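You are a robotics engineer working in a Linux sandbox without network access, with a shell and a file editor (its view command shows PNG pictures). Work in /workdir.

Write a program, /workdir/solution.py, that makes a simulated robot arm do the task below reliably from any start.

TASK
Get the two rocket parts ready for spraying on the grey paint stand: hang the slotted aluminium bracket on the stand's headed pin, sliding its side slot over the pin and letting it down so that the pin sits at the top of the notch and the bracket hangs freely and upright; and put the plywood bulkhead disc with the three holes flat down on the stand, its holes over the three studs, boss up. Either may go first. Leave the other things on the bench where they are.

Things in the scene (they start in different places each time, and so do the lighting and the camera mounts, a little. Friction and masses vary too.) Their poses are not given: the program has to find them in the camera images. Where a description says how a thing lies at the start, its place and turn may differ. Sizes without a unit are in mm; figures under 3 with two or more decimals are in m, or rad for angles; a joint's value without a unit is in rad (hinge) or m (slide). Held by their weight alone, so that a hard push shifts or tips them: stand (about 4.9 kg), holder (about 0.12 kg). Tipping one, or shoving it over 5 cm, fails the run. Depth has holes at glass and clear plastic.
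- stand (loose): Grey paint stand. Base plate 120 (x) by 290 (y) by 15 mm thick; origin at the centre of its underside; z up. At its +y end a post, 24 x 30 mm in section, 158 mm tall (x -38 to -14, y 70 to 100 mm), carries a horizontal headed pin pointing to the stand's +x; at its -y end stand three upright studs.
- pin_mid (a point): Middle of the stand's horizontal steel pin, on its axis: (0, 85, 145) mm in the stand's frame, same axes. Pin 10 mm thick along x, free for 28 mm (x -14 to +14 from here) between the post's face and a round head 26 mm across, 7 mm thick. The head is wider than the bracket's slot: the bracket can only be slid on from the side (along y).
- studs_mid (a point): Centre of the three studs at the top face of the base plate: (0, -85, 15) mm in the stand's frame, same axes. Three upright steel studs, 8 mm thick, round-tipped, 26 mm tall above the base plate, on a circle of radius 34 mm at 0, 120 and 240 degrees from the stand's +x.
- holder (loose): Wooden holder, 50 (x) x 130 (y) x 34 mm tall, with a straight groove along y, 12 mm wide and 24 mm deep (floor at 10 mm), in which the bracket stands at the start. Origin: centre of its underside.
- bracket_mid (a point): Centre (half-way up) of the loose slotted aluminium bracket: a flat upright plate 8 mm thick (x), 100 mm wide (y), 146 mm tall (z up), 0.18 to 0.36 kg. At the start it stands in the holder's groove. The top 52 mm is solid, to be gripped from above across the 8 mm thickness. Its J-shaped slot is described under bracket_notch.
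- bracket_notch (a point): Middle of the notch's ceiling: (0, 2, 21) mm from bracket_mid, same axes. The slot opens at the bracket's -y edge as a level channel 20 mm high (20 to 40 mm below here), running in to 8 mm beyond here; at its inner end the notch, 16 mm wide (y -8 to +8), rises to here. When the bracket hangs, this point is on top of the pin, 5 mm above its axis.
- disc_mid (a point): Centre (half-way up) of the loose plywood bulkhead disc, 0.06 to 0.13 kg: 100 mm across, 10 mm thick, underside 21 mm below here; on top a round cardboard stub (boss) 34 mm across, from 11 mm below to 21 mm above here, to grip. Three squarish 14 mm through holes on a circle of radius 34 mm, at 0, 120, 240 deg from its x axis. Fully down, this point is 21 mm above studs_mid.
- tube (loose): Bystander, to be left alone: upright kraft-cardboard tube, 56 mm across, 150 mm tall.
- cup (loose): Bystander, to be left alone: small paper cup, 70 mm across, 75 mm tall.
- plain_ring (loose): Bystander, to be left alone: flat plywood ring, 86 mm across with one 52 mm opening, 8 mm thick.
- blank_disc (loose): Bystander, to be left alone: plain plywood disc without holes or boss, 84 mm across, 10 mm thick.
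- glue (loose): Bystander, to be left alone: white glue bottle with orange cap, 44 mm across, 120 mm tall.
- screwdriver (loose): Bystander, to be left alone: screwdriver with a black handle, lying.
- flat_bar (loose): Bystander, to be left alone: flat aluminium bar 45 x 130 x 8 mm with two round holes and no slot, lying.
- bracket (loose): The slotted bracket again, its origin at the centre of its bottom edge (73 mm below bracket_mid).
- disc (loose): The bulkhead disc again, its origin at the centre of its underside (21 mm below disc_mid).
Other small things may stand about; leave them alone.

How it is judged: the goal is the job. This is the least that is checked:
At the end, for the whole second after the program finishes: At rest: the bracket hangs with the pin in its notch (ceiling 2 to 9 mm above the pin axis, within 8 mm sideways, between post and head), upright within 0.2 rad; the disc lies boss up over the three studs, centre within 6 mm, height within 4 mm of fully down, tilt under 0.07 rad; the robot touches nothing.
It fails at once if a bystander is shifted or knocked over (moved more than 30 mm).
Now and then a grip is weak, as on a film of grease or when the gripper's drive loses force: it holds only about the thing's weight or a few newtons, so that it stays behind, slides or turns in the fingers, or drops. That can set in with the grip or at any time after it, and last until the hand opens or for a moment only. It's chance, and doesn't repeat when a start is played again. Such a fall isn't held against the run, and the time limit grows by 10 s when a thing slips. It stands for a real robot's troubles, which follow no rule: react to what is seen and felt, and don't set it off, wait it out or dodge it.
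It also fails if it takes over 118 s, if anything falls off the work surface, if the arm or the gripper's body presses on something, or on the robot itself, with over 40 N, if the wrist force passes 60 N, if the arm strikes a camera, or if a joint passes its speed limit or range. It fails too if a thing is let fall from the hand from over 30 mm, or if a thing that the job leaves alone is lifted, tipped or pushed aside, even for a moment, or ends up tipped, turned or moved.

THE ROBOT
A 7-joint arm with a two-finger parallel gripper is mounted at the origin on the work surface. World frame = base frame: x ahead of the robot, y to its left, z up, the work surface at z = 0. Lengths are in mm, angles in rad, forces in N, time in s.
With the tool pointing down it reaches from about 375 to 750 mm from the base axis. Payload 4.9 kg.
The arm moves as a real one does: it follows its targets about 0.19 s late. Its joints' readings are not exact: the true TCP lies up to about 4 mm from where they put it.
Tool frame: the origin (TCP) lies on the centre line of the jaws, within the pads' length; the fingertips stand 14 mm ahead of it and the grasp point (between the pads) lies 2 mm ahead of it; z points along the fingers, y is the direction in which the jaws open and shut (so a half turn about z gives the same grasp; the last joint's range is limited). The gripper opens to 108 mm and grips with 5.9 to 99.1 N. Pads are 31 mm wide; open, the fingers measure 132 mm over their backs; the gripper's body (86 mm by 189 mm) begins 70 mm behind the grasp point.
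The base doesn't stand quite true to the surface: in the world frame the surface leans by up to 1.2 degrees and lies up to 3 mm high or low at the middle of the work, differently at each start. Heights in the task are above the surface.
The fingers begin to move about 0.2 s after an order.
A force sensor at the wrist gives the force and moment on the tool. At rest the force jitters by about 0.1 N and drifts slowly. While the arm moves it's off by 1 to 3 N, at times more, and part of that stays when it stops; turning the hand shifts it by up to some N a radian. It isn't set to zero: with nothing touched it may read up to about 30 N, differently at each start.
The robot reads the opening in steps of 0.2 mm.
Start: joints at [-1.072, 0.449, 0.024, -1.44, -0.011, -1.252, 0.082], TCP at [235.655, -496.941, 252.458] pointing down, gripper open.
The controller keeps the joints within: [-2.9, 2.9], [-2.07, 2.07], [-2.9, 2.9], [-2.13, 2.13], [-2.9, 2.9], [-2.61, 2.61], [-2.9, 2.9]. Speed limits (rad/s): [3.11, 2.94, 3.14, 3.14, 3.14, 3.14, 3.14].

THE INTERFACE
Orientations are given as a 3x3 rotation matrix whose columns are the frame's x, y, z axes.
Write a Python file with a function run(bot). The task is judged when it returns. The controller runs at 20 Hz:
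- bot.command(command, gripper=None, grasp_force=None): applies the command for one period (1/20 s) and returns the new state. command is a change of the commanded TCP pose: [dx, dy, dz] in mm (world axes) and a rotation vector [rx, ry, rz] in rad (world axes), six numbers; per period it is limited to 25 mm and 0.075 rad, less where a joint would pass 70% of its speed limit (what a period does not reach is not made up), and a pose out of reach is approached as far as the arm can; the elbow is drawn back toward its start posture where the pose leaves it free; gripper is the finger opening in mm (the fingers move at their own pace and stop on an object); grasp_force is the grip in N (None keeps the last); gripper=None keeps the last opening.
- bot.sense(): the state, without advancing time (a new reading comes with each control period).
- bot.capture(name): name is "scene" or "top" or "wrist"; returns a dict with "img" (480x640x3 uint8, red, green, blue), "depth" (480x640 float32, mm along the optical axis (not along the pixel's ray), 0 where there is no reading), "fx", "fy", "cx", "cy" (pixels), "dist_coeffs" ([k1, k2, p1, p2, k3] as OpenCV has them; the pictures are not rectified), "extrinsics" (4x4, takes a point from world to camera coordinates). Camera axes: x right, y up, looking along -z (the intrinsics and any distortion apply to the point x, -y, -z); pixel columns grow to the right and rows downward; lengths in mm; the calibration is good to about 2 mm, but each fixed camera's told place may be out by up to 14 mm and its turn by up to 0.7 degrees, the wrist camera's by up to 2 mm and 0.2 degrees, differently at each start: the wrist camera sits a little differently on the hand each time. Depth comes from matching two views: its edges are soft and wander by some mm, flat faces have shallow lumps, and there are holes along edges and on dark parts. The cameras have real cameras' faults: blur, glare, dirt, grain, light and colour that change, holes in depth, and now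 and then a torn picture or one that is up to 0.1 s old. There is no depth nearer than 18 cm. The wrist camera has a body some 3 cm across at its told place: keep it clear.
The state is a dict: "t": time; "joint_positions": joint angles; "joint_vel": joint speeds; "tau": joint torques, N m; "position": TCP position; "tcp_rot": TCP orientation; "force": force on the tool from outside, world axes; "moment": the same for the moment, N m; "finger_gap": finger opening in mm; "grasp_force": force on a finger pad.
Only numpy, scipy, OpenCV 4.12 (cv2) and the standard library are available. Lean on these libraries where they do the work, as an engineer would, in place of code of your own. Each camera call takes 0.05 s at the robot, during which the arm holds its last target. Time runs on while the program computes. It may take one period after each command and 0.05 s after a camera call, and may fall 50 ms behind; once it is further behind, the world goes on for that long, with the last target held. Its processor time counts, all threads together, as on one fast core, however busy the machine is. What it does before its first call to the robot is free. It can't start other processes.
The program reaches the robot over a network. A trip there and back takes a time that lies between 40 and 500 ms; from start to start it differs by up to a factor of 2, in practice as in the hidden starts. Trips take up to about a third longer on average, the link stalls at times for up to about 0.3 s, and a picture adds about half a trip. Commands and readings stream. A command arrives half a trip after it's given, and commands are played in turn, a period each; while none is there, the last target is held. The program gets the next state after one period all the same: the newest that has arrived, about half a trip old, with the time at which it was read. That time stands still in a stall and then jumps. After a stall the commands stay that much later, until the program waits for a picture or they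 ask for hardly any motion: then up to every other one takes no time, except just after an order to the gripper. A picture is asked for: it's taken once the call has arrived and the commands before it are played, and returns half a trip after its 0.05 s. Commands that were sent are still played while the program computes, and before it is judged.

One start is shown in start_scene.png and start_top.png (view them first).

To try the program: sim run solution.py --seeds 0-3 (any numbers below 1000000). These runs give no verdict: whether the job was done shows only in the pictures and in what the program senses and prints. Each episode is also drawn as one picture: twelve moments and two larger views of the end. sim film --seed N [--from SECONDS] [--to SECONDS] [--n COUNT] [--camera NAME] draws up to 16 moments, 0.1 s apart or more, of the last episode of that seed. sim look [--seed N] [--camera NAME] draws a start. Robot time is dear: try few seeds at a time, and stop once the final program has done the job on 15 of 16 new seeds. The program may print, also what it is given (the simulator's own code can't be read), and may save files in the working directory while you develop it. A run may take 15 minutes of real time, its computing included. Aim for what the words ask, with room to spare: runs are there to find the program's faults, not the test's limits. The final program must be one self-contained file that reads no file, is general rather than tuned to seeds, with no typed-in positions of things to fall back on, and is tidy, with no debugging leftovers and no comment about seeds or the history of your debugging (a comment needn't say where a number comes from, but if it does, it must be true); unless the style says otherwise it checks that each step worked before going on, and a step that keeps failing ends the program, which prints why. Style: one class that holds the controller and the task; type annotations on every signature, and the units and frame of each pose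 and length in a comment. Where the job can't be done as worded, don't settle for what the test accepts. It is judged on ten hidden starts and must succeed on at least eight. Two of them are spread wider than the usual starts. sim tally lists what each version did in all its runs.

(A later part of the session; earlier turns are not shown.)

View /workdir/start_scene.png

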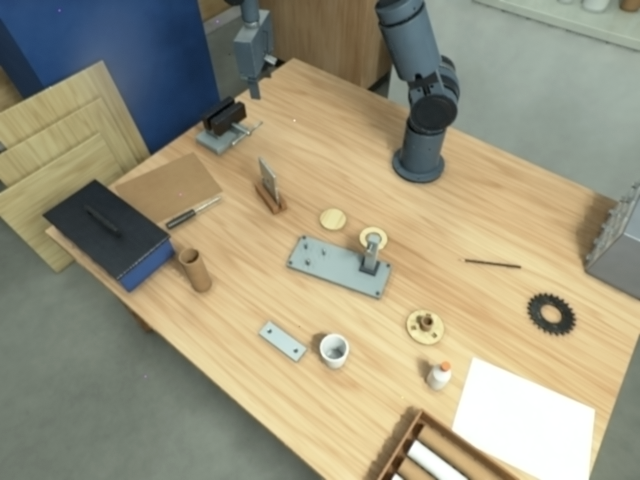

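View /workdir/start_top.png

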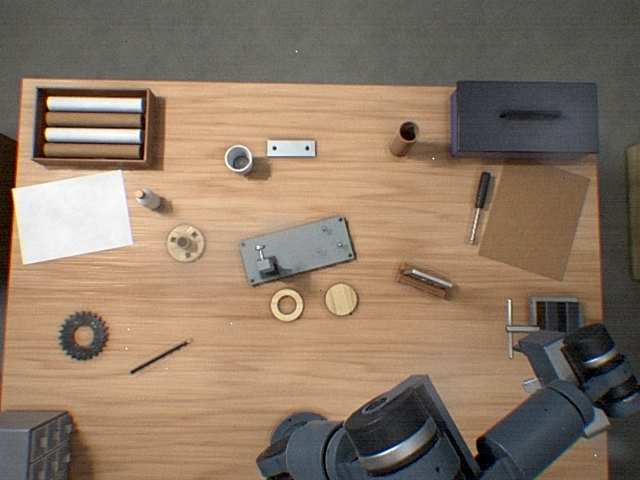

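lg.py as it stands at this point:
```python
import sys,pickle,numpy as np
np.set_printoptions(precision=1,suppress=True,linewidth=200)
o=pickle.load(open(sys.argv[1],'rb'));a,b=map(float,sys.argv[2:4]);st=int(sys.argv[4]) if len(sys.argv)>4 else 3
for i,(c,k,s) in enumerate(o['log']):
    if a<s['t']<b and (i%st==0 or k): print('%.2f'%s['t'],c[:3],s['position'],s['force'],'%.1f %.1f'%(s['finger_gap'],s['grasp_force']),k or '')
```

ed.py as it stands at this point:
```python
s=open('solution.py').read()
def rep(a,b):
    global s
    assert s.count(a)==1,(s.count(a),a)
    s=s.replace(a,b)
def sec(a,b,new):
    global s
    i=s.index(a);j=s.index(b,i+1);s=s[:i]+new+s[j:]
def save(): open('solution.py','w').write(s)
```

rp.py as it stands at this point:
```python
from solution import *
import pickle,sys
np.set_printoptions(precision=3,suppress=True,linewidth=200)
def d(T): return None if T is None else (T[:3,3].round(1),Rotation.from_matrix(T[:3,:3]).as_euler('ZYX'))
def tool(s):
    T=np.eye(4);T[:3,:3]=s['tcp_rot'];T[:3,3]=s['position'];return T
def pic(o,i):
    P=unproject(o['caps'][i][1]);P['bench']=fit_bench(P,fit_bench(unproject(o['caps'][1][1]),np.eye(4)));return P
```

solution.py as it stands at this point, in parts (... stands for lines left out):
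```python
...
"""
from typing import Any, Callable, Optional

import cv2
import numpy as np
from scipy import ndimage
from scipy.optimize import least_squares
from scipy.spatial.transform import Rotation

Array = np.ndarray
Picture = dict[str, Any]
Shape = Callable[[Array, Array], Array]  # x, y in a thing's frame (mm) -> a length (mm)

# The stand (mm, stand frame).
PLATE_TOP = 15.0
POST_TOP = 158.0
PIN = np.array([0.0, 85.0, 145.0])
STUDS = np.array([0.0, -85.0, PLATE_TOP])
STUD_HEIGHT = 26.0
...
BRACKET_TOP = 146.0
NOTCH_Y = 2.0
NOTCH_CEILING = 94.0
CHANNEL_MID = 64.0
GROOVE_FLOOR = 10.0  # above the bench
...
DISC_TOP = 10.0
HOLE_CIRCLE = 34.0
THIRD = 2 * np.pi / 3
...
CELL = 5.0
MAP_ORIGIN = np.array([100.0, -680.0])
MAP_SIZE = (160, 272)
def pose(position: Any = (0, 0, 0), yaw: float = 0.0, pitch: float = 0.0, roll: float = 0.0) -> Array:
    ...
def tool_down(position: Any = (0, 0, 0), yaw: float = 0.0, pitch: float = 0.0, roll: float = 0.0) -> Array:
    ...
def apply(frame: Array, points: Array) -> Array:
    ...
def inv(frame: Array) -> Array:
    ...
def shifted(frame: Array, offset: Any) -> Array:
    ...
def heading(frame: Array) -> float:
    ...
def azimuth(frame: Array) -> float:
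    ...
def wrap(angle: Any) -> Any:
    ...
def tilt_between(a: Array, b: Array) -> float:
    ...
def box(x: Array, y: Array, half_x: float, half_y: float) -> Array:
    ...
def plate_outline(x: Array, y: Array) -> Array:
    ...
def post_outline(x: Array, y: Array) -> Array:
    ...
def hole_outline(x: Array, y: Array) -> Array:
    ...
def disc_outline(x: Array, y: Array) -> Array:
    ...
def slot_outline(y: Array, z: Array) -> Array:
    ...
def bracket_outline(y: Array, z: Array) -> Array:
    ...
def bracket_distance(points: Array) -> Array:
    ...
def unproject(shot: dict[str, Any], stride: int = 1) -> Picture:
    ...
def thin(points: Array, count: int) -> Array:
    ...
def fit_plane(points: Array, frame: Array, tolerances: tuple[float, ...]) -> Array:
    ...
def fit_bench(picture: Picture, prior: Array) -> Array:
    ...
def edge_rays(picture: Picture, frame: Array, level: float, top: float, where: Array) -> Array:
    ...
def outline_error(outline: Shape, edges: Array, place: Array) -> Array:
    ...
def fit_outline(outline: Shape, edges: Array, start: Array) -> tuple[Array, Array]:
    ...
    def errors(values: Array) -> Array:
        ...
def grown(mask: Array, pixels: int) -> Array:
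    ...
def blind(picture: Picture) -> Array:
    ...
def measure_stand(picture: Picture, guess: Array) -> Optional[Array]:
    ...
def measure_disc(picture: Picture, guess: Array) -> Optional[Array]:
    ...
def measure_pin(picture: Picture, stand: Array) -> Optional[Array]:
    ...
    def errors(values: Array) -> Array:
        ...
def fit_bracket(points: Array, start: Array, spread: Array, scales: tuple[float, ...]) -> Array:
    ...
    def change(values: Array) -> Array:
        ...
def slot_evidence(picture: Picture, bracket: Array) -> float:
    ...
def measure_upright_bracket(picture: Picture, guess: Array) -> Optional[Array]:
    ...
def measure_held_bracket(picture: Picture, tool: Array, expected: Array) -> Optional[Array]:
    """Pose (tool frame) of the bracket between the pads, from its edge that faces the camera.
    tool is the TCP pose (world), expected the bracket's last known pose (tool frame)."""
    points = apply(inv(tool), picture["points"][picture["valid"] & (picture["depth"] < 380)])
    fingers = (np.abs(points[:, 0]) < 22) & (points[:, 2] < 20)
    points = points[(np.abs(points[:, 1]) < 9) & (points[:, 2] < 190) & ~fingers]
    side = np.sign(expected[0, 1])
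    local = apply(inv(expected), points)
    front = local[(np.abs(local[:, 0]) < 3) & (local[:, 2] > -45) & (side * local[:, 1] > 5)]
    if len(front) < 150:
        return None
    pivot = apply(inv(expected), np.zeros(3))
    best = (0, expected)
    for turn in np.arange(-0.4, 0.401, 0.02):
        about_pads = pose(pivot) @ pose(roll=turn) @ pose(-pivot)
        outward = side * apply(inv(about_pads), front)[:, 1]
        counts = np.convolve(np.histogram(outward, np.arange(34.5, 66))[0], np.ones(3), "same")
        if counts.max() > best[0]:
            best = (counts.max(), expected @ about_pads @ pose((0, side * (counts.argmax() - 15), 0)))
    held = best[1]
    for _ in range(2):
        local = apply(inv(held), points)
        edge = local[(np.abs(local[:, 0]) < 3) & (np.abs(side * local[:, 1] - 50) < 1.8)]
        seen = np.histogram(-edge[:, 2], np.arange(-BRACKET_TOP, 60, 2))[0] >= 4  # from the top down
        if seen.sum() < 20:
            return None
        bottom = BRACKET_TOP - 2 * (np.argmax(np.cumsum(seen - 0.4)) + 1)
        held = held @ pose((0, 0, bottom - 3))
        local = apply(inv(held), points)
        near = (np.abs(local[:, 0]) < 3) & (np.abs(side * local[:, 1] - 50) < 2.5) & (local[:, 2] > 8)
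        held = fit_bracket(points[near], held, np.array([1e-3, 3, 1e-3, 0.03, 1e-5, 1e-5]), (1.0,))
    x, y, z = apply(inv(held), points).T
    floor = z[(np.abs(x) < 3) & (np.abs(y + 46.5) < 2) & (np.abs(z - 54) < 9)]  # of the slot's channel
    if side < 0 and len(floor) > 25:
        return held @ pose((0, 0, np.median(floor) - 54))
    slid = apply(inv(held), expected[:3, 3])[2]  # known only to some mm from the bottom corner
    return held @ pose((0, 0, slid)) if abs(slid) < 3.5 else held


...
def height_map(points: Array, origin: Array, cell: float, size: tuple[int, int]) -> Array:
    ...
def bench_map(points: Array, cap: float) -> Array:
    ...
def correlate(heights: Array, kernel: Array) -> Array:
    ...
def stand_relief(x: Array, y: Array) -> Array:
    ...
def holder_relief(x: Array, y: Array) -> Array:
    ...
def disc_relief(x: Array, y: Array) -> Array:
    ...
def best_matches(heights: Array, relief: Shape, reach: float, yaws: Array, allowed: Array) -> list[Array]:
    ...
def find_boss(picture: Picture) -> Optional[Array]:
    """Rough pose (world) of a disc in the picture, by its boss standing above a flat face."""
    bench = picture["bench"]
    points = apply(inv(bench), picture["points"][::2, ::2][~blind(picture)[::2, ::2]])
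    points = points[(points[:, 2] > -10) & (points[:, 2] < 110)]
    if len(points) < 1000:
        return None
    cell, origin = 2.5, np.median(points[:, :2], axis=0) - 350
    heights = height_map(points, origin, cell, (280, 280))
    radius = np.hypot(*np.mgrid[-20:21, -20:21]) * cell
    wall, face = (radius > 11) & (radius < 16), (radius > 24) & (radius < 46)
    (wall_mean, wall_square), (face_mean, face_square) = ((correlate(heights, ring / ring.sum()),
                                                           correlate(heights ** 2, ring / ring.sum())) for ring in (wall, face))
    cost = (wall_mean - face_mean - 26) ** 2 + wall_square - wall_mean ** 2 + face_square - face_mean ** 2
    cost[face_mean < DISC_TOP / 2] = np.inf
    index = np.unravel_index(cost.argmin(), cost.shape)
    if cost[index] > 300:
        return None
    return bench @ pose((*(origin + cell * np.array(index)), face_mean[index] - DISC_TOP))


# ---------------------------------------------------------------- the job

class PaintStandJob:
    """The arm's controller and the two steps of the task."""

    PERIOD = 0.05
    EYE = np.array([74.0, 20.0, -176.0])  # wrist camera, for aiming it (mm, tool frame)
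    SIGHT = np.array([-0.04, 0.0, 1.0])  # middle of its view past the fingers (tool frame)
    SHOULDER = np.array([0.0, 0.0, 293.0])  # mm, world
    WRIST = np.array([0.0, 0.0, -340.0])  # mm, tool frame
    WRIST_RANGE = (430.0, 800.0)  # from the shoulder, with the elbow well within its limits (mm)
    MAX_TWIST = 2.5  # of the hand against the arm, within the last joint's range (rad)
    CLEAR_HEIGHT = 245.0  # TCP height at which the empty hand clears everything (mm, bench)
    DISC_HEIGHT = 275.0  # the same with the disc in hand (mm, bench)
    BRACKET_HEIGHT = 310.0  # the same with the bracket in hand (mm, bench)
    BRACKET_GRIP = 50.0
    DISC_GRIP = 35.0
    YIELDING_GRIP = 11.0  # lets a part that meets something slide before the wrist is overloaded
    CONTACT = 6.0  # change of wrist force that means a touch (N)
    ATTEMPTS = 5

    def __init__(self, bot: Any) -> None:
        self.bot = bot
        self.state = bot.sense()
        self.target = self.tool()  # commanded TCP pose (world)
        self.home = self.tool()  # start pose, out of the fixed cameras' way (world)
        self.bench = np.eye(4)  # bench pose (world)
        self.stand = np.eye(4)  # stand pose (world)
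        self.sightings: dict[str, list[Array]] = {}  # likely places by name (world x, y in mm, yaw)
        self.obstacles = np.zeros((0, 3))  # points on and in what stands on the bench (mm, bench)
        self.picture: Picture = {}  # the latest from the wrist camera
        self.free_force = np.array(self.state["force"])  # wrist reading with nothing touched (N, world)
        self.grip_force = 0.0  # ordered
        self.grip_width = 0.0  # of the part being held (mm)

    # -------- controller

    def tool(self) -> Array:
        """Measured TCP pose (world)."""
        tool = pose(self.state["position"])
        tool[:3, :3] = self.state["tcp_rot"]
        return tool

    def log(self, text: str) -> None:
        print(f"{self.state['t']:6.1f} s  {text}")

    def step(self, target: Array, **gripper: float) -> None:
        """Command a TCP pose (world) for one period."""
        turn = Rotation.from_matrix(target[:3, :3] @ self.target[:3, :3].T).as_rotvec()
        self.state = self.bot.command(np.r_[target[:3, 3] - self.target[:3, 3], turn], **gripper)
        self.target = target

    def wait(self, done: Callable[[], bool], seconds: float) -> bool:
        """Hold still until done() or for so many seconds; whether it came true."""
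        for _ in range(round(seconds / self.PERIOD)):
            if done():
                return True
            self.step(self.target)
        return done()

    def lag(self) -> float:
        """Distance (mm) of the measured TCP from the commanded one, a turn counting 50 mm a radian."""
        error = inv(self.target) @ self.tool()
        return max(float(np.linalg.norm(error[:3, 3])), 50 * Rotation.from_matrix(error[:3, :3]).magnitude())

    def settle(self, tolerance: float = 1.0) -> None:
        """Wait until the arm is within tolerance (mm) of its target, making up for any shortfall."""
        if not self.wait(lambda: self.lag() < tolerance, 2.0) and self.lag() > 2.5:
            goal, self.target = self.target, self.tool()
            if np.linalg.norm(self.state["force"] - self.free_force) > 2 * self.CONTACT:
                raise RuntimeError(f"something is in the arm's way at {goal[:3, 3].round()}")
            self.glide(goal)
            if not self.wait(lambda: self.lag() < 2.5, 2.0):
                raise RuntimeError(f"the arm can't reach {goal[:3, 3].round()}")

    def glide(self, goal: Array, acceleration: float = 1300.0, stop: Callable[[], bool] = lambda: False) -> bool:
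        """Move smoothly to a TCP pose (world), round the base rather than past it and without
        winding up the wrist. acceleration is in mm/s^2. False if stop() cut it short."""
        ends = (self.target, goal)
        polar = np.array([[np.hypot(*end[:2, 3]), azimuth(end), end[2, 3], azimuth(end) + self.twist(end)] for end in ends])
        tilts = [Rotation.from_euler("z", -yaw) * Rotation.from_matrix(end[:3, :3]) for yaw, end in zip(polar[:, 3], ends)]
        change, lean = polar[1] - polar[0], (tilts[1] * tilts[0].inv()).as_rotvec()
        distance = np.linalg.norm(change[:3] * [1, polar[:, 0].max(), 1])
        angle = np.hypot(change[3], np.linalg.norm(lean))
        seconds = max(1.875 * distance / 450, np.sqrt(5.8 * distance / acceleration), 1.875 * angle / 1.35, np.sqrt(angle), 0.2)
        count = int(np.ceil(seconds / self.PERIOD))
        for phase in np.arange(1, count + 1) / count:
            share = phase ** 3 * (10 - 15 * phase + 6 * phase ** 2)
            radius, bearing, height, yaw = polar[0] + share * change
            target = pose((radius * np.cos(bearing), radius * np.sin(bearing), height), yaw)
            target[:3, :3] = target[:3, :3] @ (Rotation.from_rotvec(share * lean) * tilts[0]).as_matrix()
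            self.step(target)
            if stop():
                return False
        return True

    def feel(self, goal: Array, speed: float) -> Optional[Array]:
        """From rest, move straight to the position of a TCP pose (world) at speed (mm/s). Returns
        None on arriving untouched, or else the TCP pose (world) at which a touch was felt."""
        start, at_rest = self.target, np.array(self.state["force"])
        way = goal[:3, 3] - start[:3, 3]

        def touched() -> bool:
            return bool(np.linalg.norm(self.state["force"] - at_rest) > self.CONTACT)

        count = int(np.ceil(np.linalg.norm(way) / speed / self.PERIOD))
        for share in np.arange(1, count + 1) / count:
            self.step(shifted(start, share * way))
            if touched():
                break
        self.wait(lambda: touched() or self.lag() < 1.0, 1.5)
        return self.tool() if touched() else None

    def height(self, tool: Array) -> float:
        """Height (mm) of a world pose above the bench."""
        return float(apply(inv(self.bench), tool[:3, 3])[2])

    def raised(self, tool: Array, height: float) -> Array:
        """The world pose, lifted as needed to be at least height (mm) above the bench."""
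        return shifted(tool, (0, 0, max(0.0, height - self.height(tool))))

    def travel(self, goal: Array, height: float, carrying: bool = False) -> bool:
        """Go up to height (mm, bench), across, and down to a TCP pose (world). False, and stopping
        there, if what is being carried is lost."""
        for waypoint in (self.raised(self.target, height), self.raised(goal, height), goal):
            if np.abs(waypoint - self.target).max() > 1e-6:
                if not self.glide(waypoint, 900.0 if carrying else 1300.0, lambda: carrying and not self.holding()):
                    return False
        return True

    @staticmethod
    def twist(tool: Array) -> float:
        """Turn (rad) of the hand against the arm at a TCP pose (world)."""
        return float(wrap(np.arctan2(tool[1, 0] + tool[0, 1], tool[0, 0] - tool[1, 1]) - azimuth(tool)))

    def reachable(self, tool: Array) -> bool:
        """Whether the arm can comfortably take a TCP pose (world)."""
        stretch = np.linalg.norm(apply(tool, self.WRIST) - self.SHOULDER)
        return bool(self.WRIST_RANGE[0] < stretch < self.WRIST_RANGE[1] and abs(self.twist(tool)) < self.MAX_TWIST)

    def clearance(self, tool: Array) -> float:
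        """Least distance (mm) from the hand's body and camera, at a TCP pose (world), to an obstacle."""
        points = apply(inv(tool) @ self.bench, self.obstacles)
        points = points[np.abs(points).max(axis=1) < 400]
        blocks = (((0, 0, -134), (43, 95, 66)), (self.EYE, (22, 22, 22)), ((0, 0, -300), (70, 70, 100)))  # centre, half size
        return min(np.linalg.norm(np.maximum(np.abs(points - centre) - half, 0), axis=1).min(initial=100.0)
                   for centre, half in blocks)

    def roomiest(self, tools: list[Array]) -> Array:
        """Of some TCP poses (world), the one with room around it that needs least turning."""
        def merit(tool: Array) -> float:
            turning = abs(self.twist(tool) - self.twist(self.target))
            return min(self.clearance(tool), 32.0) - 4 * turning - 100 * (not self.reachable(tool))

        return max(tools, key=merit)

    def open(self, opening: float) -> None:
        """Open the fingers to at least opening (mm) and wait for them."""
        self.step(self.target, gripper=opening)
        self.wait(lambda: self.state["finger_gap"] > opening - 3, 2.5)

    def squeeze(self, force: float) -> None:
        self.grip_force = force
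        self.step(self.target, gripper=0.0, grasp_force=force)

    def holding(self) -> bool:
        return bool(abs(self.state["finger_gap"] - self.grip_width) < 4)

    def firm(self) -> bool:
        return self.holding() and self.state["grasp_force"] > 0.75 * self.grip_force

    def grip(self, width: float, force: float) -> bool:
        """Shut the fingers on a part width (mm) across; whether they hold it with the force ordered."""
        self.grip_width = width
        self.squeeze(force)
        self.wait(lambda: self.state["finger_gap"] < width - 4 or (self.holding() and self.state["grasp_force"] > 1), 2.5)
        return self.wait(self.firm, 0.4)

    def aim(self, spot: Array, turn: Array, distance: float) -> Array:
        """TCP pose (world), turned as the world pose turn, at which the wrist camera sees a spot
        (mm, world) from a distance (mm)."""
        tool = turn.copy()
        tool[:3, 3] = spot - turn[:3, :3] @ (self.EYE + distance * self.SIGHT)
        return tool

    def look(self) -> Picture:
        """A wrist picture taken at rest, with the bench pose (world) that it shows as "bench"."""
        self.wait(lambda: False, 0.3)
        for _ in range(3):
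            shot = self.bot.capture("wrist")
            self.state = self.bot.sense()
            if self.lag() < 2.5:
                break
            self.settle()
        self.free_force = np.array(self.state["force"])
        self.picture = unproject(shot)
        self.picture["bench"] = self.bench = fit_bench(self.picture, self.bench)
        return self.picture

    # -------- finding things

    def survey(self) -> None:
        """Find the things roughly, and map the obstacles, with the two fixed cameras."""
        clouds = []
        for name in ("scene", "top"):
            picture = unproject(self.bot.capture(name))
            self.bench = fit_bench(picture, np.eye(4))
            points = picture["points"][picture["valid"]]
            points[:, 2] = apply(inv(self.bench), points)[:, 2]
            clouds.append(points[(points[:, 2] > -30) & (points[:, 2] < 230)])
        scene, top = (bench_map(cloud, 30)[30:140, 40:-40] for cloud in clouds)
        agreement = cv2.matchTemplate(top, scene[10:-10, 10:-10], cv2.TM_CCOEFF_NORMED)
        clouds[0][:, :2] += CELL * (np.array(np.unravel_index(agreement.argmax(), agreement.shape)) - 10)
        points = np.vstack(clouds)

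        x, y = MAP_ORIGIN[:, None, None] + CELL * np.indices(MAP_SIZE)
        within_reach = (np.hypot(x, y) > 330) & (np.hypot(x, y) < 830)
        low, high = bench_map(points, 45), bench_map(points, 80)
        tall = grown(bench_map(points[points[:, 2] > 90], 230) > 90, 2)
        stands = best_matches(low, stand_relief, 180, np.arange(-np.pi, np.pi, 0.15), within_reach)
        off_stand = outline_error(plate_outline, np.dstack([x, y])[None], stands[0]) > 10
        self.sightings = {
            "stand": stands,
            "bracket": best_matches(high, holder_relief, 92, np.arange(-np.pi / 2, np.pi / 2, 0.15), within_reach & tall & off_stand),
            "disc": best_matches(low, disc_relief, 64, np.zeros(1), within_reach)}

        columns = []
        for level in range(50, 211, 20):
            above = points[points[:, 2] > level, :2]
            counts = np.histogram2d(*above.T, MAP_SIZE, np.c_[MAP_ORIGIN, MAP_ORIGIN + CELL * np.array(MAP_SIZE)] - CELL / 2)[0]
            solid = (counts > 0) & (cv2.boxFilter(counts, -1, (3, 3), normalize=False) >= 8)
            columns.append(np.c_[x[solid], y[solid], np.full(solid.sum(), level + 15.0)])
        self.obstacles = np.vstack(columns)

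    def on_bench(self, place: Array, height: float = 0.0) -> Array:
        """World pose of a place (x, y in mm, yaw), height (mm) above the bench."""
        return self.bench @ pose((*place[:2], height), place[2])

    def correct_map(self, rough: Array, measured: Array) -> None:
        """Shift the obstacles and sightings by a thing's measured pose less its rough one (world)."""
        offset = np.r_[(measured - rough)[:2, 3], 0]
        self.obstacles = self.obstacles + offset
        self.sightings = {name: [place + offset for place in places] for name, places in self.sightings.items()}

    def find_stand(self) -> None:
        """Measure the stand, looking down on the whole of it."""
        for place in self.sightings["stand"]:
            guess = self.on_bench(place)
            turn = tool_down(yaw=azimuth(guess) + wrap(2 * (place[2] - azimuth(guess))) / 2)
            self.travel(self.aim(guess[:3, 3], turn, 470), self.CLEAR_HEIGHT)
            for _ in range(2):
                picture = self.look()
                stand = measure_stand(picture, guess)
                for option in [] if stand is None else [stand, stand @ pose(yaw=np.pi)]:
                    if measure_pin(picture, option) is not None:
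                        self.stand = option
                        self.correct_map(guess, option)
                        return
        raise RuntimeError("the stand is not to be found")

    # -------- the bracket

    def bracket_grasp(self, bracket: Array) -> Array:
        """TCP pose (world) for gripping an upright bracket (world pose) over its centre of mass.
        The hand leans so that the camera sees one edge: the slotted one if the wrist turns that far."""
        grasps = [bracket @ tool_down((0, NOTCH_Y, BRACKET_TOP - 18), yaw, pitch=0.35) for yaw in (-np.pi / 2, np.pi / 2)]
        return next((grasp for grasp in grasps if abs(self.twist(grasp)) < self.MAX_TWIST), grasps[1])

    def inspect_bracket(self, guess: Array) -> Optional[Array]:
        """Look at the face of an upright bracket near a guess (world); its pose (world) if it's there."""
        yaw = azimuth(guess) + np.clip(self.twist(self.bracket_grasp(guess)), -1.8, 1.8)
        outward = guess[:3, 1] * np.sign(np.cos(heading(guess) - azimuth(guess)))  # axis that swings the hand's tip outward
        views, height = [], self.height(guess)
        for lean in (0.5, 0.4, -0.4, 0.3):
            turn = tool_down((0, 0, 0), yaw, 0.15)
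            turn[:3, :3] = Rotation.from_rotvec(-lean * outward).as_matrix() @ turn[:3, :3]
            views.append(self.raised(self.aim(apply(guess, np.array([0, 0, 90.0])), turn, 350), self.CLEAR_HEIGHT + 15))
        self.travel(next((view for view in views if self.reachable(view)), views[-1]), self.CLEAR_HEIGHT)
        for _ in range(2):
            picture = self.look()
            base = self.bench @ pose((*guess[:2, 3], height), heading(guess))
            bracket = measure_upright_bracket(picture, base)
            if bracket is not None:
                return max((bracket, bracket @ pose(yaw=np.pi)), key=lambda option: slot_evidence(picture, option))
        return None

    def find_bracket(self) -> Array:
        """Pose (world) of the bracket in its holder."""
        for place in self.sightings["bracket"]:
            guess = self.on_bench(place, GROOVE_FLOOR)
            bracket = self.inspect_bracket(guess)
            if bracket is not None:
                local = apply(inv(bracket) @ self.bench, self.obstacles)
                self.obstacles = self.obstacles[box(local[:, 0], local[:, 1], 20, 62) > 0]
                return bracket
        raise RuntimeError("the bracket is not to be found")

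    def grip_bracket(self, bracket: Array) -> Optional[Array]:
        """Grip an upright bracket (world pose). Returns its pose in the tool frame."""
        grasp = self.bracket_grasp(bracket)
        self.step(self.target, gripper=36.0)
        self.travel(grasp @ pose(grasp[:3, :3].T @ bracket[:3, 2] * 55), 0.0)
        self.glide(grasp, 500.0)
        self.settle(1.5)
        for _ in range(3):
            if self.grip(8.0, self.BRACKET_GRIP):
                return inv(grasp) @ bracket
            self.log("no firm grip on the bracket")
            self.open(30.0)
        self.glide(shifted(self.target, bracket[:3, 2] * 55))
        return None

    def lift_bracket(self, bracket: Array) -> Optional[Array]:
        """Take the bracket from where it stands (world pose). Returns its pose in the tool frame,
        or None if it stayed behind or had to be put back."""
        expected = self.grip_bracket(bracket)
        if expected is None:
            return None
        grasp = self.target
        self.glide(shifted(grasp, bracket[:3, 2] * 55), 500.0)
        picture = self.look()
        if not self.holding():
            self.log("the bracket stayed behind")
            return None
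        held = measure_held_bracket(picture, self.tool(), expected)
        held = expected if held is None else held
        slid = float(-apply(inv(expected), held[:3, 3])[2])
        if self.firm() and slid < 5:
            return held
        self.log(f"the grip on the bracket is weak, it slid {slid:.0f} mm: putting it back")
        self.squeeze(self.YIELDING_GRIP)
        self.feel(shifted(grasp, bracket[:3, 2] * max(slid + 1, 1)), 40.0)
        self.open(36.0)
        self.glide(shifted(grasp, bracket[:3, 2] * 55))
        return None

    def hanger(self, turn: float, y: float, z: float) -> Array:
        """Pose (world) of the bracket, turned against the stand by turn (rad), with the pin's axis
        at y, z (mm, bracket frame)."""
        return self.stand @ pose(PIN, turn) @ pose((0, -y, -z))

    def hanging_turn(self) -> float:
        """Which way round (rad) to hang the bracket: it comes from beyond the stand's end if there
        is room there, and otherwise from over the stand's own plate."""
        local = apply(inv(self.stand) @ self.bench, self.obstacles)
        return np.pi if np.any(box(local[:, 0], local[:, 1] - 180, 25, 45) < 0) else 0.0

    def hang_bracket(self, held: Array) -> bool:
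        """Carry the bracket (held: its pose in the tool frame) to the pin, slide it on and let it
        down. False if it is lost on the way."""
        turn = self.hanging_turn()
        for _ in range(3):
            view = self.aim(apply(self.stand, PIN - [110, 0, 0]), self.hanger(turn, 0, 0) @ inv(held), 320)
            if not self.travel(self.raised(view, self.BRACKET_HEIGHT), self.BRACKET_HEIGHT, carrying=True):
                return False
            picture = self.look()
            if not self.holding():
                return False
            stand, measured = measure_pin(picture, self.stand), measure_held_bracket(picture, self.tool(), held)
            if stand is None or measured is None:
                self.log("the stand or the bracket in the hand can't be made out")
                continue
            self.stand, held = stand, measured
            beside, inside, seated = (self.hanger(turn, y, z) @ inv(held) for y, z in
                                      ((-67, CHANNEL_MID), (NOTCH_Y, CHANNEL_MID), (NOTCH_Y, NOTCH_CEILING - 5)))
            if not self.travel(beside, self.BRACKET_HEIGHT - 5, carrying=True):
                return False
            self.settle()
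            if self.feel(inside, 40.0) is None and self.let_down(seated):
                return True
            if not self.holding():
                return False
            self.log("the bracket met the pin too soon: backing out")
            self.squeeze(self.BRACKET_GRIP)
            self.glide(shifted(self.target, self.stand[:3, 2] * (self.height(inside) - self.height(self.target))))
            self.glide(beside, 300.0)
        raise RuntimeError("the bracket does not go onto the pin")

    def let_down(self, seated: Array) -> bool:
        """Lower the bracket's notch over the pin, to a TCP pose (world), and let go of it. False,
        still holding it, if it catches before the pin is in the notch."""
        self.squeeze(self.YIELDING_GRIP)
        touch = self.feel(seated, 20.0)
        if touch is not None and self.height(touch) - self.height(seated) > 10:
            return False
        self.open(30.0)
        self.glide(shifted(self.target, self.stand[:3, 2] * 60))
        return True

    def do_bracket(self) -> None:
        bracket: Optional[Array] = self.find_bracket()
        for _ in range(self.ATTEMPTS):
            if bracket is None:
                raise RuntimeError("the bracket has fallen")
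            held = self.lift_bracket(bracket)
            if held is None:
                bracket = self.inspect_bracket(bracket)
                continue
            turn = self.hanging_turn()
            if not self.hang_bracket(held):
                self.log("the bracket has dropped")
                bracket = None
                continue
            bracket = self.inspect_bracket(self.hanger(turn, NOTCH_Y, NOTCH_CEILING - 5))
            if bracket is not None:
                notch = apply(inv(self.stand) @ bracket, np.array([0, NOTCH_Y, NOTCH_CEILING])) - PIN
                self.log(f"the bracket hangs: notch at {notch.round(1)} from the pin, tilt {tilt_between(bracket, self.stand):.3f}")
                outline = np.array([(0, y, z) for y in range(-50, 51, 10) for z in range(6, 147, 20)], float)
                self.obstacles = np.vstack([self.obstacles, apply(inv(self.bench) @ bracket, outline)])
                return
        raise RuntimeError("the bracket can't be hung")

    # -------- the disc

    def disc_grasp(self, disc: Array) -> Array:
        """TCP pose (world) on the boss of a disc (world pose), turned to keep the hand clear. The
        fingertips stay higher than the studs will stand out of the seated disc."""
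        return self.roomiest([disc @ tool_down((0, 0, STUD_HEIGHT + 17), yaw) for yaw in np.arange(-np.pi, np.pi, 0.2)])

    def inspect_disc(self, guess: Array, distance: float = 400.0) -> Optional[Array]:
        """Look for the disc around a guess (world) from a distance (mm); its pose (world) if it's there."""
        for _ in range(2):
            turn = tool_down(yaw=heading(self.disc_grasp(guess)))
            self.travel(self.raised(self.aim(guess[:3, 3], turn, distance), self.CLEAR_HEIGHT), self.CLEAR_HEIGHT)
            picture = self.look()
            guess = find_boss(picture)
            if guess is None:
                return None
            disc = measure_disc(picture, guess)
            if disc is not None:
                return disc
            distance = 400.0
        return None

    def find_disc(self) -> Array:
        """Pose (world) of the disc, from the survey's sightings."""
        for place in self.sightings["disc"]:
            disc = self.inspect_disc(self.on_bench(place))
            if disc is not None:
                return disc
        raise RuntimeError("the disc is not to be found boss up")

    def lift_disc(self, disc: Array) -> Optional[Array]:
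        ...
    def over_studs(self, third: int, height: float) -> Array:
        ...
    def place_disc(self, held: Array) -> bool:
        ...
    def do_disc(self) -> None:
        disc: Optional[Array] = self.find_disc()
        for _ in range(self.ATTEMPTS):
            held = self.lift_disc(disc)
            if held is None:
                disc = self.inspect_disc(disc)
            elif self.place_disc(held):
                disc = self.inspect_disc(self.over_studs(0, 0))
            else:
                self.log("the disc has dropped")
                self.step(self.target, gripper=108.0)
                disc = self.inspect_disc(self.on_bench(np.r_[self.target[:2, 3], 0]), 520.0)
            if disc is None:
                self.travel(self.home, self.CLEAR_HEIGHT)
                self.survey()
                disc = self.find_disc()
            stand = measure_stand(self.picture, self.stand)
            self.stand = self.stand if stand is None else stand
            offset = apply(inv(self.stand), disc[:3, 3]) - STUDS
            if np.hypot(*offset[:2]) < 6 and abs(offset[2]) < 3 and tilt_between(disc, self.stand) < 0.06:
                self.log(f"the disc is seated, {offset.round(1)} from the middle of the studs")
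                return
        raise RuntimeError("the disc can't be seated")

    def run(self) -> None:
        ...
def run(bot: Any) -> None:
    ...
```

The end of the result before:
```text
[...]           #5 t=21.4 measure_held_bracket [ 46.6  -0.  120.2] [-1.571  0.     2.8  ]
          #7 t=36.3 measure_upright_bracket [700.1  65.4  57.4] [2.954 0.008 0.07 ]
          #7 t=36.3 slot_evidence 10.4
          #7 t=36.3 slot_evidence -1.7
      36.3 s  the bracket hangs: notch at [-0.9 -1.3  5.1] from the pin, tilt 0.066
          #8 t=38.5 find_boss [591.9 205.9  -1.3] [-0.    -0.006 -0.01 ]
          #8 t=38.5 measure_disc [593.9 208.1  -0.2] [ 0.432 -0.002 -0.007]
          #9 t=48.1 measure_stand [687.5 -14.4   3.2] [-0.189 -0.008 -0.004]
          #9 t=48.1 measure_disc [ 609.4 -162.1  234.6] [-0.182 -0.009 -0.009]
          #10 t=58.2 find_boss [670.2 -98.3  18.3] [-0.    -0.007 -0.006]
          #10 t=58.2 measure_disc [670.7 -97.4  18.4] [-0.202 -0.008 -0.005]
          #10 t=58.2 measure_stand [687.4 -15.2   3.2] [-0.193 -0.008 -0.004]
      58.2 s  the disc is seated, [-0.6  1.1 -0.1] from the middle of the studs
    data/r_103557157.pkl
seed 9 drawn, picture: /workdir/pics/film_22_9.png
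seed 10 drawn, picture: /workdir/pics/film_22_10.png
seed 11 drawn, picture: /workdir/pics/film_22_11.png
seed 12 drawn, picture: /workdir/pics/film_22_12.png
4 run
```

```bash
cd /workdir; python3 lg.py data/r_103557157.pkl 31 37 4; python3 - <<'E'
from ed import *
rep("from scipy.spatial.transform","from scipy.spatial import cKDTree\nfrom scipy.spatial.transform")
rep('''

# ---------------------------------------------------------------- the job
''','''

def flat_patches(points: Array) -> list[Array]:
    """Poses, z up along the normal, of the largest flat patches among points (mm), in their frame."""
    tree, patches = cKDTree(points), []
    for seed in thin(points, 60):
        close = points[tree.query_ball_point(seed, 22)]
        if len(close) < 30:
            continue
        normal = np.linalg.svd(close - close.mean(axis=0), full_matrices=False)[2][2]
        normal = normal * np.sign(normal[2])
        if normal[2] > 0.7:
            patch = pose(close.mean(axis=0), pitch=np.arctan2(normal[0], normal[2]), roll=-np.arcsin(normal[1]))
            around = points[tree.query_ball_point(seed, 90)]
            patch = fit_plane(around, patch, (3, 2, 2))
            patches.append((np.sum(np.abs(apply(inv(patch), around)[:, 2]) < 2), patch))
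    distinct: list[Array] = []
    for _, patch in sorted(patches, key=lambda entry: -entry[0]):
        if all(np.linalg.norm(patch[:3, 3] - other[:3, 3]) > 70 for other in distinct):
            distinct.append(patch)
    return distinct[:4]


def measure_lying_bracket(picture: Picture, stand: Array) -> Optional[Array]:
    """Pose (world) of a bracket that lies, flat or aslant, anywhere in the picture; stand is in world."""
    points = picture["points"][picture["valid"]]
    x, y, z = apply(inv(stand), points).T
    points = points[(z > 4.5) & (z < 120) & ((plate_outline(x, y) > 3) | (z > PLATE_TOP + 3.5))]
    if len(points) < 2000:
        return None
    cell = 3.0
    u, v = np.mgrid[-32:33, -32:33] * cell
    templates = []
    for side in (1, -1):
        for yaw in np.arange(-np.pi, np.pi, 0.13):
            across, along = side * (u * np.cos(yaw) + v * np.sin(yaw)), v * np.cos(yaw) - u * np.sin(yaw) + BRACKET_TOP / 2
            outline = bracket_outline(across, along)
            solid, rim, slot = outline < -2, (outline > 3) & (outline < 9), (slot_outline(across, along) < -3) & (across > -50)
            templates.append((side, yaw, solid / solid.sum() - 0.5 * rim / rim.sum() - 0.3 * slot / slot.sum()))
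    best: tuple[float, Array, int] = (0.0, stand, 1)
    for patch in flat_patches(thin(points, 12000)):
        local = apply(inv(patch), points)
        local = local[np.abs(local[:, 2]) < 2.5]
        covered = (np.histogram2d(local[:, 0], local[:, 1], 100, [[-50.5 * cell, 49.5 * cell]] * 2)[0] > 0).astype(np.float32)
        for side, yaw, template in templates:
            _, score, _, (j, i) = cv2.minMaxLoc(correlate(covered, template))
            if score > best[0]:
                best = (score, patch @ pose(((i - 50) * cell, (j - 50) * cell, 0), yaw), side)
    score, face, side = best
    if score < 0.55:
        return None

    def outline_on_face(across: Array, along: Array) -> Array:
        return bracket_outline(side * across, along + BRACKET_TOP / 2)

    x, y, z = apply(inv(face).astype(np.float32), picture["points"]).transpose(2, 0, 1)
    outline = outline_on_face(x, y)
    face = fit_plane(picture["points"][(outline < -8) & picture["valid"]], face, (3, 2, 1.5))
    edges = edge_rays(picture, face, -4, 0, grown((outline < 9) & (np.abs(z) < 3), 4) & ~grown(z > 5, 3) & ~blind(picture))
    if edges.shape[1] < 100:
        return None
    place = fit_outline(outline_on_face, edges, np.zeros(3))[0]
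    axes = pose((0, -BRACKET_TOP / 2, -4))
    axes[:3, :3] = [[0, side, 0], [0, 0, 1], [side, 0, 0]]
    return face @ pose((*place[:2], 0), place[2]) @ axes


# ---------------------------------------------------------------- the job
''')
rep("WRIST_RANGE = (430.0, 800.0)  # from the shoulder, with the elbow well within its limits (mm)","WRIST_RANGE = (420.0, 805.0)  # from the shoulder, with the elbow within its limits (mm)")
rep('''    def look(self) -> Picture:''','''    def within_reach(self, tool: Array) -> Array:
        """The TCP pose (world), moved toward or away from the base as far as the arm needs."""
        wrist = apply(tool, self.WRIST) - self.SHOULDER
        radius = np.hypot(*wrist[:2])
        limits = np.sqrt(np.maximum((np.array(self.WRIST_RANGE) + [15, -15]) ** 2 - wrist[2] ** 2, 250.0 ** 2))
        return shifted(tool, np.r_[wrist[:2] / radius, 0] * (np.clip(radius, *limits) - radius))

    def view_from(self, tool: Array) -> Picture:
        """Take the empty hand to about a TCP pose (world), high enough and within reach, and look."""
        self.travel(self.within_reach(self.raised(tool, self.CLEAR_HEIGHT)), self.CLEAR_HEIGHT)
        return self.look()

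    def look(self) -> Picture:''')
rep('''            self.travel(self.aim(guess[:3, 3], turn, 470), self.CLEAR_HEIGHT)
            for _ in range(2):
                picture = self.look()
''','''            for distance in (470, 520):
                picture = self.view_from(self.aim(guess[:3, 3], turn, distance))
''')
rep('''    # -------- the bracket
''','''    def search(self, spot: Array, finder: Callable[[Picture], Optional[Array]]) -> Optional[Array]:
        """Look from high up for a part that fell near a spot (mm, world), until the finder gives its
        pose (world)."""
        self.travel(self.raised(self.target, self.CLEAR_HEIGHT), 0.0)
        self.step(self.target, gripper=108.0)
        bearing, radius = np.arctan2(spot[1], spot[0]), np.hypot(*spot[:2])
        side = 1.0 if self.twist(self.target) > 0 else -1.0
        for aside in (0, 200, -200):
            direction = bearing + aside / radius
            middle = self.on_bench(np.array([radius * np.cos(direction), radius * np.sin(direction), 0]))[:3, 3]
            found = finder(self.view_from(self.aim(middle, tool_down(yaw=direction + side * np.pi / 2), 600)))
            if found is not None:
                return found
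        return None

    # -------- the bracket
''')
rep('''        self.travel(next((view for view in views if self.reachable(view)), views[-1]), self.CLEAR_HEIGHT)
        for _ in range(2):
            picture = self.look()
''','''        for _ in range(2):
            picture = self.view_from(next((view for view in views if self.reachable(view)), views[-1]))
''')
sec("    def hang_bracket","    def let_down",'''    def hang_bracket(self, held: Array, turn: float) -> None:
        """Carry the bracket (held: its pose in the tool frame) to the pin, slide it on, turned by
        turn (rad) against the stand, and let it down. Ends early if it is lost on the way."""
        for attempt in range(4):
            view = self.aim(apply(self.stand, PIN - [110, 0, 0]), self.hanger(turn, 0, 0) @ inv(held), 320)
            if not self.travel(self.raised(view, self.BRACKET_HEIGHT), self.BRACKET_HEIGHT, carrying=True):
                return
            picture = self.look()
            if not self.holding():
                return
            stand, measured = measure_pin(picture, self.stand), measure_held_bracket(picture, self.tool(), held)
            if stand is None or (measured is None and attempt == 0):
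                self.log("the pin or the bracket in the hand can't be made out")
                continue
            self.stand, held = stand, held if measured is None else measured
            beside, inside = (self.hanger(turn, y, CHANNEL_MID) @ inv(held) for y in (-67, NOTCH_Y))
            if not self.travel(beside, self.height(self.target), carrying=True):
                return
            self.settle()
            if not self.holding() or (self.feel(inside, 40.0) is None and self.let_down(held, turn)) or not self.holding():
                return
            self.log("the bracket met the pin too soon: backing out")
            self.squeeze(self.BRACKET_GRIP)
            self.glide(shifted(self.target, stand[:3, 2] * (self.height(inside) - self.height(self.target))))
            self.glide(shifted(beside, 15 * self.hanger(turn, 0, 0)[:3, 1]), 300.0)
        raise RuntimeError("the bracket does not go onto the pin")

''')
sec("    def let_down","    # -------- the disc",'''    def let_down(self, held: Array, turn: float) -> bool:
        """Lower the notch over the pin and let go; held and turn are as in hang_bracket(). False,
        still holding on, if the bracket catches before the pin is in the notch."""
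        seated = self.hanger(turn, NOTCH_Y, NOTCH_CEILING - 5) @ inv(held)
        self.squeeze(self.YIELDING_GRIP)
        touch = self.feel(seated, 20.0)
        if touch is not None and self.height(touch) - self.height(seated) > 10:
            return False
        self.open(30.0)
        self.glide(shifted(self.target, self.stand[:3, 2] * 60))
        return True

    def hangs_well(self, bracket: Array) -> bool:
        """Whether a bracket (world pose) hangs free and upright with the pin at the top of its notch."""
        notch = apply(inv(self.stand) @ bracket, np.array([0, NOTCH_Y, NOTCH_CEILING])) - PIN
        tilt = tilt_between(bracket, self.stand)
        self.log(f"the notch's ceiling is at {notch.round(1)} mm from the pin, the bracket's tilt {tilt:.2f} rad")
        return bool(abs(notch[0]) < 9 and abs(notch[1]) < 6 and 1 < notch[2] < 9 and tilt < 0.14)

    def reseat_bracket(self, bracket: Array, turn: float) -> None:
        """Lift a bracket that hangs badly (world pose), square it up and let it down again."""
        held = self.grip_bracket(bracket)
        if held is not None:
            self.squeeze(self.YIELDING_GRIP)
            self.glide(self.hanger(turn, NOTCH_Y, CHANNEL_MID + 2) @ inv(held), 100.0)
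            self.settle(2.0)
            if not self.let_down(held, turn):
                raise RuntimeError("the bracket's notch does not go over the pin")

    def edge_grasp(self, bracket: Array) -> Array:
        """TCP pose (world) across the width of a lying bracket (world pose), leaning toward its top
        edge, with room for the fingers in the latest picture."""
        up = np.sign(bracket[2, 0])
        face = bracket.copy()  # x across the bracket, y toward its top edge, z up
        face[:3, :3] = bracket[:3, [1, 2, 0]] * [up, 1, up]
        points = self.picture["points"][::2, ::2][self.picture["valid"][::2, ::2]]
        for lean, along in ((0.35, 95), (0.35, 120), (0.15, 95), (0.15, 120)):
            height = 14 * np.cos(lean) + 15.5 * np.sin(lean) - 2.3  # the fingertips' lowest corner just clears the underside
            for way in (-1, 1):
                grasp = face @ tool_down((0, along, height), way * np.pi / 2, way * lean)
                x, y, z = apply(inv(grasp), points).T
                in_the_way = (np.abs(x) < 17) & (np.abs(y) > 55) & (np.abs(y) < 70) & (z < 13) & (z > -100)
                if in_the_way.sum() < 10 and self.reachable(grasp) and self.clearance(grasp) > 8:
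                    return grasp
        raise RuntimeError("the fallen bracket lies where the fingers can't get at it")

    def standing_place(self, bracket: Array, held: Array) -> Array:
        """TCP pose (world) at which a bracket, held by its edges (held: its pose in the tool frame),
        stands on free bench near where it now lies (world pose)."""
        points = self.picture["points"][::3, ::3][self.picture["valid"][::3, ::3]]
        points = apply(inv(self.bench), points[bracket_distance(apply(inv(bracket), points)) > 6])
        taken = cKDTree(np.vstack([points[(points[:, 2] > 4) & (points[:, 2] < 170)], self.obstacles])[:, :2])
        middle = apply(inv(self.bench) @ bracket, np.array([0, 0, BRACKET_TOP / 2]))[:2]
        spots = middle + np.mgrid[-120:121, -120:121][:, ::20, ::20].reshape(2, -1).T
        spots = spots[taken.query(spots, k=3)[0][:, 2] > 58]
        for spot in spots[np.argsort(np.linalg.norm(spots - middle, axis=1))]:
            tools = [self.on_bench(np.r_[spot, np.arctan2(spot[1], spot[0]) + turn]) @ inv(held)
                     for turn in (-2.0, -1.6, -1.2, 1.2, 1.6, 2.0)]
            tool = self.roomiest(tools)
            if self.reachable(tool) and self.clearance(tool) > 20:
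                return tool
        raise RuntimeError("there is no room to stand the fallen bracket up")

    def stand_bracket_up(self, spot: Array) -> Optional[Array]:
        """Find the bracket that fell near a spot (mm, world), take it by its edges and stand it on the
        bench. Returns its pose (world) there, or None if it has fallen again."""
        bracket = self.search(spot, lambda picture: measure_lying_bracket(picture, self.stand))
        if bracket is not None:
            turn = tool_down(yaw=heading(self.edge_grasp(bracket)))
            middle = apply(bracket, np.array([0, 0, BRACKET_TOP / 2]))
            bracket = measure_lying_bracket(self.view_from(self.aim(middle, turn, 420)), self.stand)
        if bracket is None:
            raise RuntimeError("the fallen bracket is not to be found lying")
        grasp, up = self.edge_grasp(bracket), bracket[:3, 0] * np.sign(bracket[2, 0])
        held = inv(grasp) @ bracket
        standing = self.standing_place(bracket, held)
        self.travel(shifted(grasp, 12 * up), self.CLEAR_HEIGHT)
        self.settle()
        if self.feel(shifted(grasp, 4 * up), 15.0) is None:
            self.feel(grasp, 15.0)
            if self.grip(100.0, self.EDGE_GRIP) and self.travel(shifted(standing, (0, 0, 8)), self.BRACKET_HEIGHT - 30, carrying=True):
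                self.squeeze(self.YIELDING_GRIP)
                self.settle()
                self.feel(shifted(standing, (0, 0, -2)), 10.0)
                self.open(108.0)
                self.glide(self.target @ pose((0, 0, -55)), 400.0)
                return self.inspect_bracket(standing @ held)
        self.step(self.target, gripper=108.0)
        return None

    def do_bracket(self) -> None:
        """Hang the bracket, picking it up anew wherever a weak grip leaves it."""
        bracket: Optional[Array] = self.find_bracket()
        turn, spot = self.hanging_turn(), bracket[:3, 3]  # spot: where it was last known to be (mm, world)
        for _ in range(self.ATTEMPTS):
            if bracket is None:
                self.log("the bracket has fallen")
                bracket = self.stand_bracket_up(spot)
                spot = self.tool()[:3, 3] if bracket is None else bracket[:3, 3]
                continue
            if self.height(bracket) > 35:
                self.reseat_bracket(bracket, turn)
            else:
                held = self.lift_bracket(bracket)
                if held is None:
                    bracket = self.inspect_bracket(bracket)
                    continue
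                self.hang_bracket(held, turn)
            spot, bracket = self.tool()[:3, 3], None
            if np.linalg.norm((spot - apply(self.stand, PIN))[:2]) < 60:
                bracket = self.inspect_bracket(self.hanger(turn, NOTCH_Y, NOTCH_CEILING - 5))
            if bracket is not None and self.hangs_well(bracket):
                outline = np.array([(0, y, z) for y in range(-50, 51, 10) for z in range(6, 147, 20)], float)
                self.obstacles = np.vstack([self.obstacles, apply(inv(self.bench) @ bracket, outline)])
                return
        raise RuntimeError("the bracket can't be hung")

''')
rep("    DISC_GRIP = 35.0\n","    EDGE_GRIP = 90.0  # across the width of a fallen bracket\n    DISC_GRIP = 35.0\n")
rep("ATTEMPTS = 5","ATTEMPTS = 7")
sec("    def inspect_disc","    def find_disc",'''    def inspect_disc(self, guess: Optional[Array]) -> Optional[Array]:
        """Look for the disc around a guess (world), if there is one; its pose (world) if it's there."""
        for _ in range(2):
            if guess is None:
                break
            picture = self.view_from(self.aim(guess[:3, 3], tool_down(yaw=heading(self.disc_grasp(guess))), 410))
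            guess = find_boss(picture)
            disc = None if guess is None else measure_disc(picture, guess)
            if disc is not None:
                return disc
        return None

''')
sec("            held = self.lift_disc(disc)","            stand = measure_stand(self.picture",'''            held = self.lift_disc(disc)
            placed = held is not None and self.place_disc(held)
            spot = self.tool()[:3, 3]
            disc = self.inspect_disc(disc if held is None else self.over_studs(0, 0) if placed else None)
            if disc is None:
                self.log("the disc has fallen")
                disc = self.search(spot, lambda picture: self.inspect_disc(find_boss(picture)))
            if disc is None:
                raise RuntimeError("the fallen disc is not to be found boss up")
''')
rep("        self.home = self.tool()  # start pose, out of the fixed cameras' way (world)\n","")
rep("    if cost[index] > 300:","    print('cost',cost[index])\n    if cost[index] > 300:")
save()
E
python3 -c "
from rp import *
import time,glob
cv2.setNumThreads(1)
o=pickle.load(open('data/lying0.pkl','rb'))
for i in range(2,9):
  P=pic(o,i);t=time.process_time();B=measure_lying_bracket(P,pose((609,2.6,-1.8),-.247,.017,-.006));print(i,time.process_time()-t,None if B is None else B)
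for f in ['103557157','114310525','73634291']:
  o=pickle.load(open(f'data/r_{f}.pkl','rb'))
  for i in range(2,len(o['caps'])): print(i,d(find_boss(pic(o,i))))
"
```

```text
31.13 [-9.4 -0.9  4.4] [700.4  70.3 208.4] [ 5.3 11.7 -2.2] 29.9 0.0 
31.32 [-12.9  -1.3   6. ] [701.1  70.9 236.3] [ 5.4 12.2 -1.5] 29.9 0.0 
31.57 [-4.2 -0.4  1.9] [700.2  70.2 245.2] [ 4.6 11.4 -1.9] 29.9 0.0 
31.75 [0. 0. 0.] [693.5  69.5 245.2] [ 8.1 11.1 -4. ] 29.9 0.0 
31.97 [0. 0. 0.] [665.4  66.7 265.7] [ 6.6 11.1 -3.6] 29.9 0.0 
32.99 [0. 0. 0.] [599.   60.2 294.4] [ 5.2 11.5 -2.3] 29.9 0.0 
33.17 [0. 0. 0.] [599.   60.3 294.6] [ 5.3 11.4 -2.4] 29.9 0.0 
33.33 [0. 0. 0.] [598.9  60.4 294.6] [ 5.2 11.4 -2.5] 29.9 0.0 
33.59 [0. 0. 0.] [598.9  60.4 294.6] [ 5.1 11.4 -2.4] 29.9 0.0 
33.77 [0. 0. 0.] [598.9  60.4 294.6] [ 5.2 11.3 -2.3] 29.9 0.0 
33.96 [0. 0. 0.] [598.9  60.3 294.6] [ 5.2 11.4 -2.3] 29.9 0.0 
34.19 [0. 0. 0.] [598.9  60.3 294.6] [ 5.2 11.3 -2.3] 29.9 0.0 
34.38 [0. 0. 0.] [598.9  60.3 294.6] [ 5.2 11.3 -2.3] 29.9 0.0 
34.59 [0. 0. 0.] [598.9  60.3 294.6] [ 5.2 11.3 -2.4] 29.9 0.0 
34.77 [0. 0. 0.] [598.9  60.3 294.6] [ 5.2 11.3 -2.4] 29.9 0.0 
34.96 [-0.6 -0.1  0.2] [598.9  60.3 294.6] [ 5.3 11.2 -2.3] 29.9 0.0 
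35.19 [0. 0. 0.] [598.9  60.3 294.6] [ 5.3 11.3 -2.4] 29.9 0.0 
35.38 [0. 0. 0.] [598.9  60.3 294.7] [ 5.3 11.3 -2.3] 29.9 0.0 
35.60 [0. 0. 0.] [594.9  59.6 295.3] [ 5.4 11.4 -2.5] 29.9 0.0 
36.61 [-0.2  4.3 -2.4] [593.1  59.6 296.3] [ 5.3 11.6 -2.1] 29.9 0.0 
36.83 [-0.8  9.8 -5.5] [593.1  59.6 296.3] [ 5.2 11.7 -2.1] 29.9 0.0 
2 1.012077834 None
3 1.1075857580000004 None
4 0.9897253720000001 None
5 1.069313246 None
6 1.076511311 None
7 1.1123780110000006 [[  0.016   0.973   0.23  608.995]
 [  0.006  -0.23    0.973 230.434]
 [  1.     -0.014  -0.01    1.45 ]
 [  0.      0.      0.      1.   ]]
8 1.2101454440000001 [[  0.014   0.973   0.232 609.006]
 [  0.009  -0.232   0.973 230.228]
 [  1.     -0.012  -0.012   1.555]
 [  0.      0.      0.      1.   ]]
cost 348.556
2 None
cost 275.48782
3 (array([ 613.1, -139.9,    8.8]), array([-0.   , -0.011, -0.007]))
cost 249.00949
4 (array([ 521.9, -176.3,    2. ]), array([-0.   , -0.012, -0.004]))
cost 314.04944
5 None
cost 295.48206
6 (array([ 629.1, -119.1,    4.1]), array([-0.   , -0.007, -0.012]))
cost 212.40524
7 (array([814.6,  60.4,   2.7]), array([-0.   , -0.007, -0.013]))
cost 50.890587
8 (array([591.9, 205.9,  -1.3]), array([-0.   , -0.006, -0.009]))
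cost 301.752
9 None
cost 33.776733
10 (array([670.2, -98.3,  18.3]), array([-0.   , -0.007, -0.006]))
cost 48.181885
2 (array([ 369.3, -304.1,   -2. ]), array([-0.   ,  0.012, -0.001]))
cost 199.04137
3 (array([667.7, 219.3,  -8.2]), array([-0.   ,  0.012, -0.007]))
cost 274.34296
4 (array([575.5, 300.7,  -1.1]), array([-0.   ,  0.014, -0.001]))
cost 328.54346
5 None
cost 273.76108
6 (array([544.2, 190.7,   0.8]), array([-0.   ,  0.014, -0.004]))
cost 36.547394
7 (array([ 372.8, -299.5,   -1.1]), array([-0.   ,  0.013,  0.003]))
cost 348.91693
8 None
cost 36.01825
9 (array([509.8, -92.2,  13.3]), array([-0.   ,  0.013, -0.003]))
cost 320.2335
2 None
cost 260.4246
3 (array([420.8, 526.1, -15. ]), array([ 0.   , -0.005, -0.014]))
cost 255.44269
4 (array([351.3, 496.5, -10.7]), array([ 0.   , -0.002, -0.008]))
cost 296.7282
5 (array([356.4, 397. ,  -6.2]), array([ 0.   , -0.001, -0.006]))
cost 215.43556
6 (array([643. ,  -7.9,  -9.1]), array([-0.   ,  0.001, -0.01 ]))
cost 41.057083
7 (array([ 457.9, -427.1,   -4.4]), array([ 0.   , -0.003, -0.001]))
cost 354.87872
8 None
cost 47.74463
9 (array([ 499.5, -126.9,   10.8]), array([ 0.   , -0.005, -0.006]))
```

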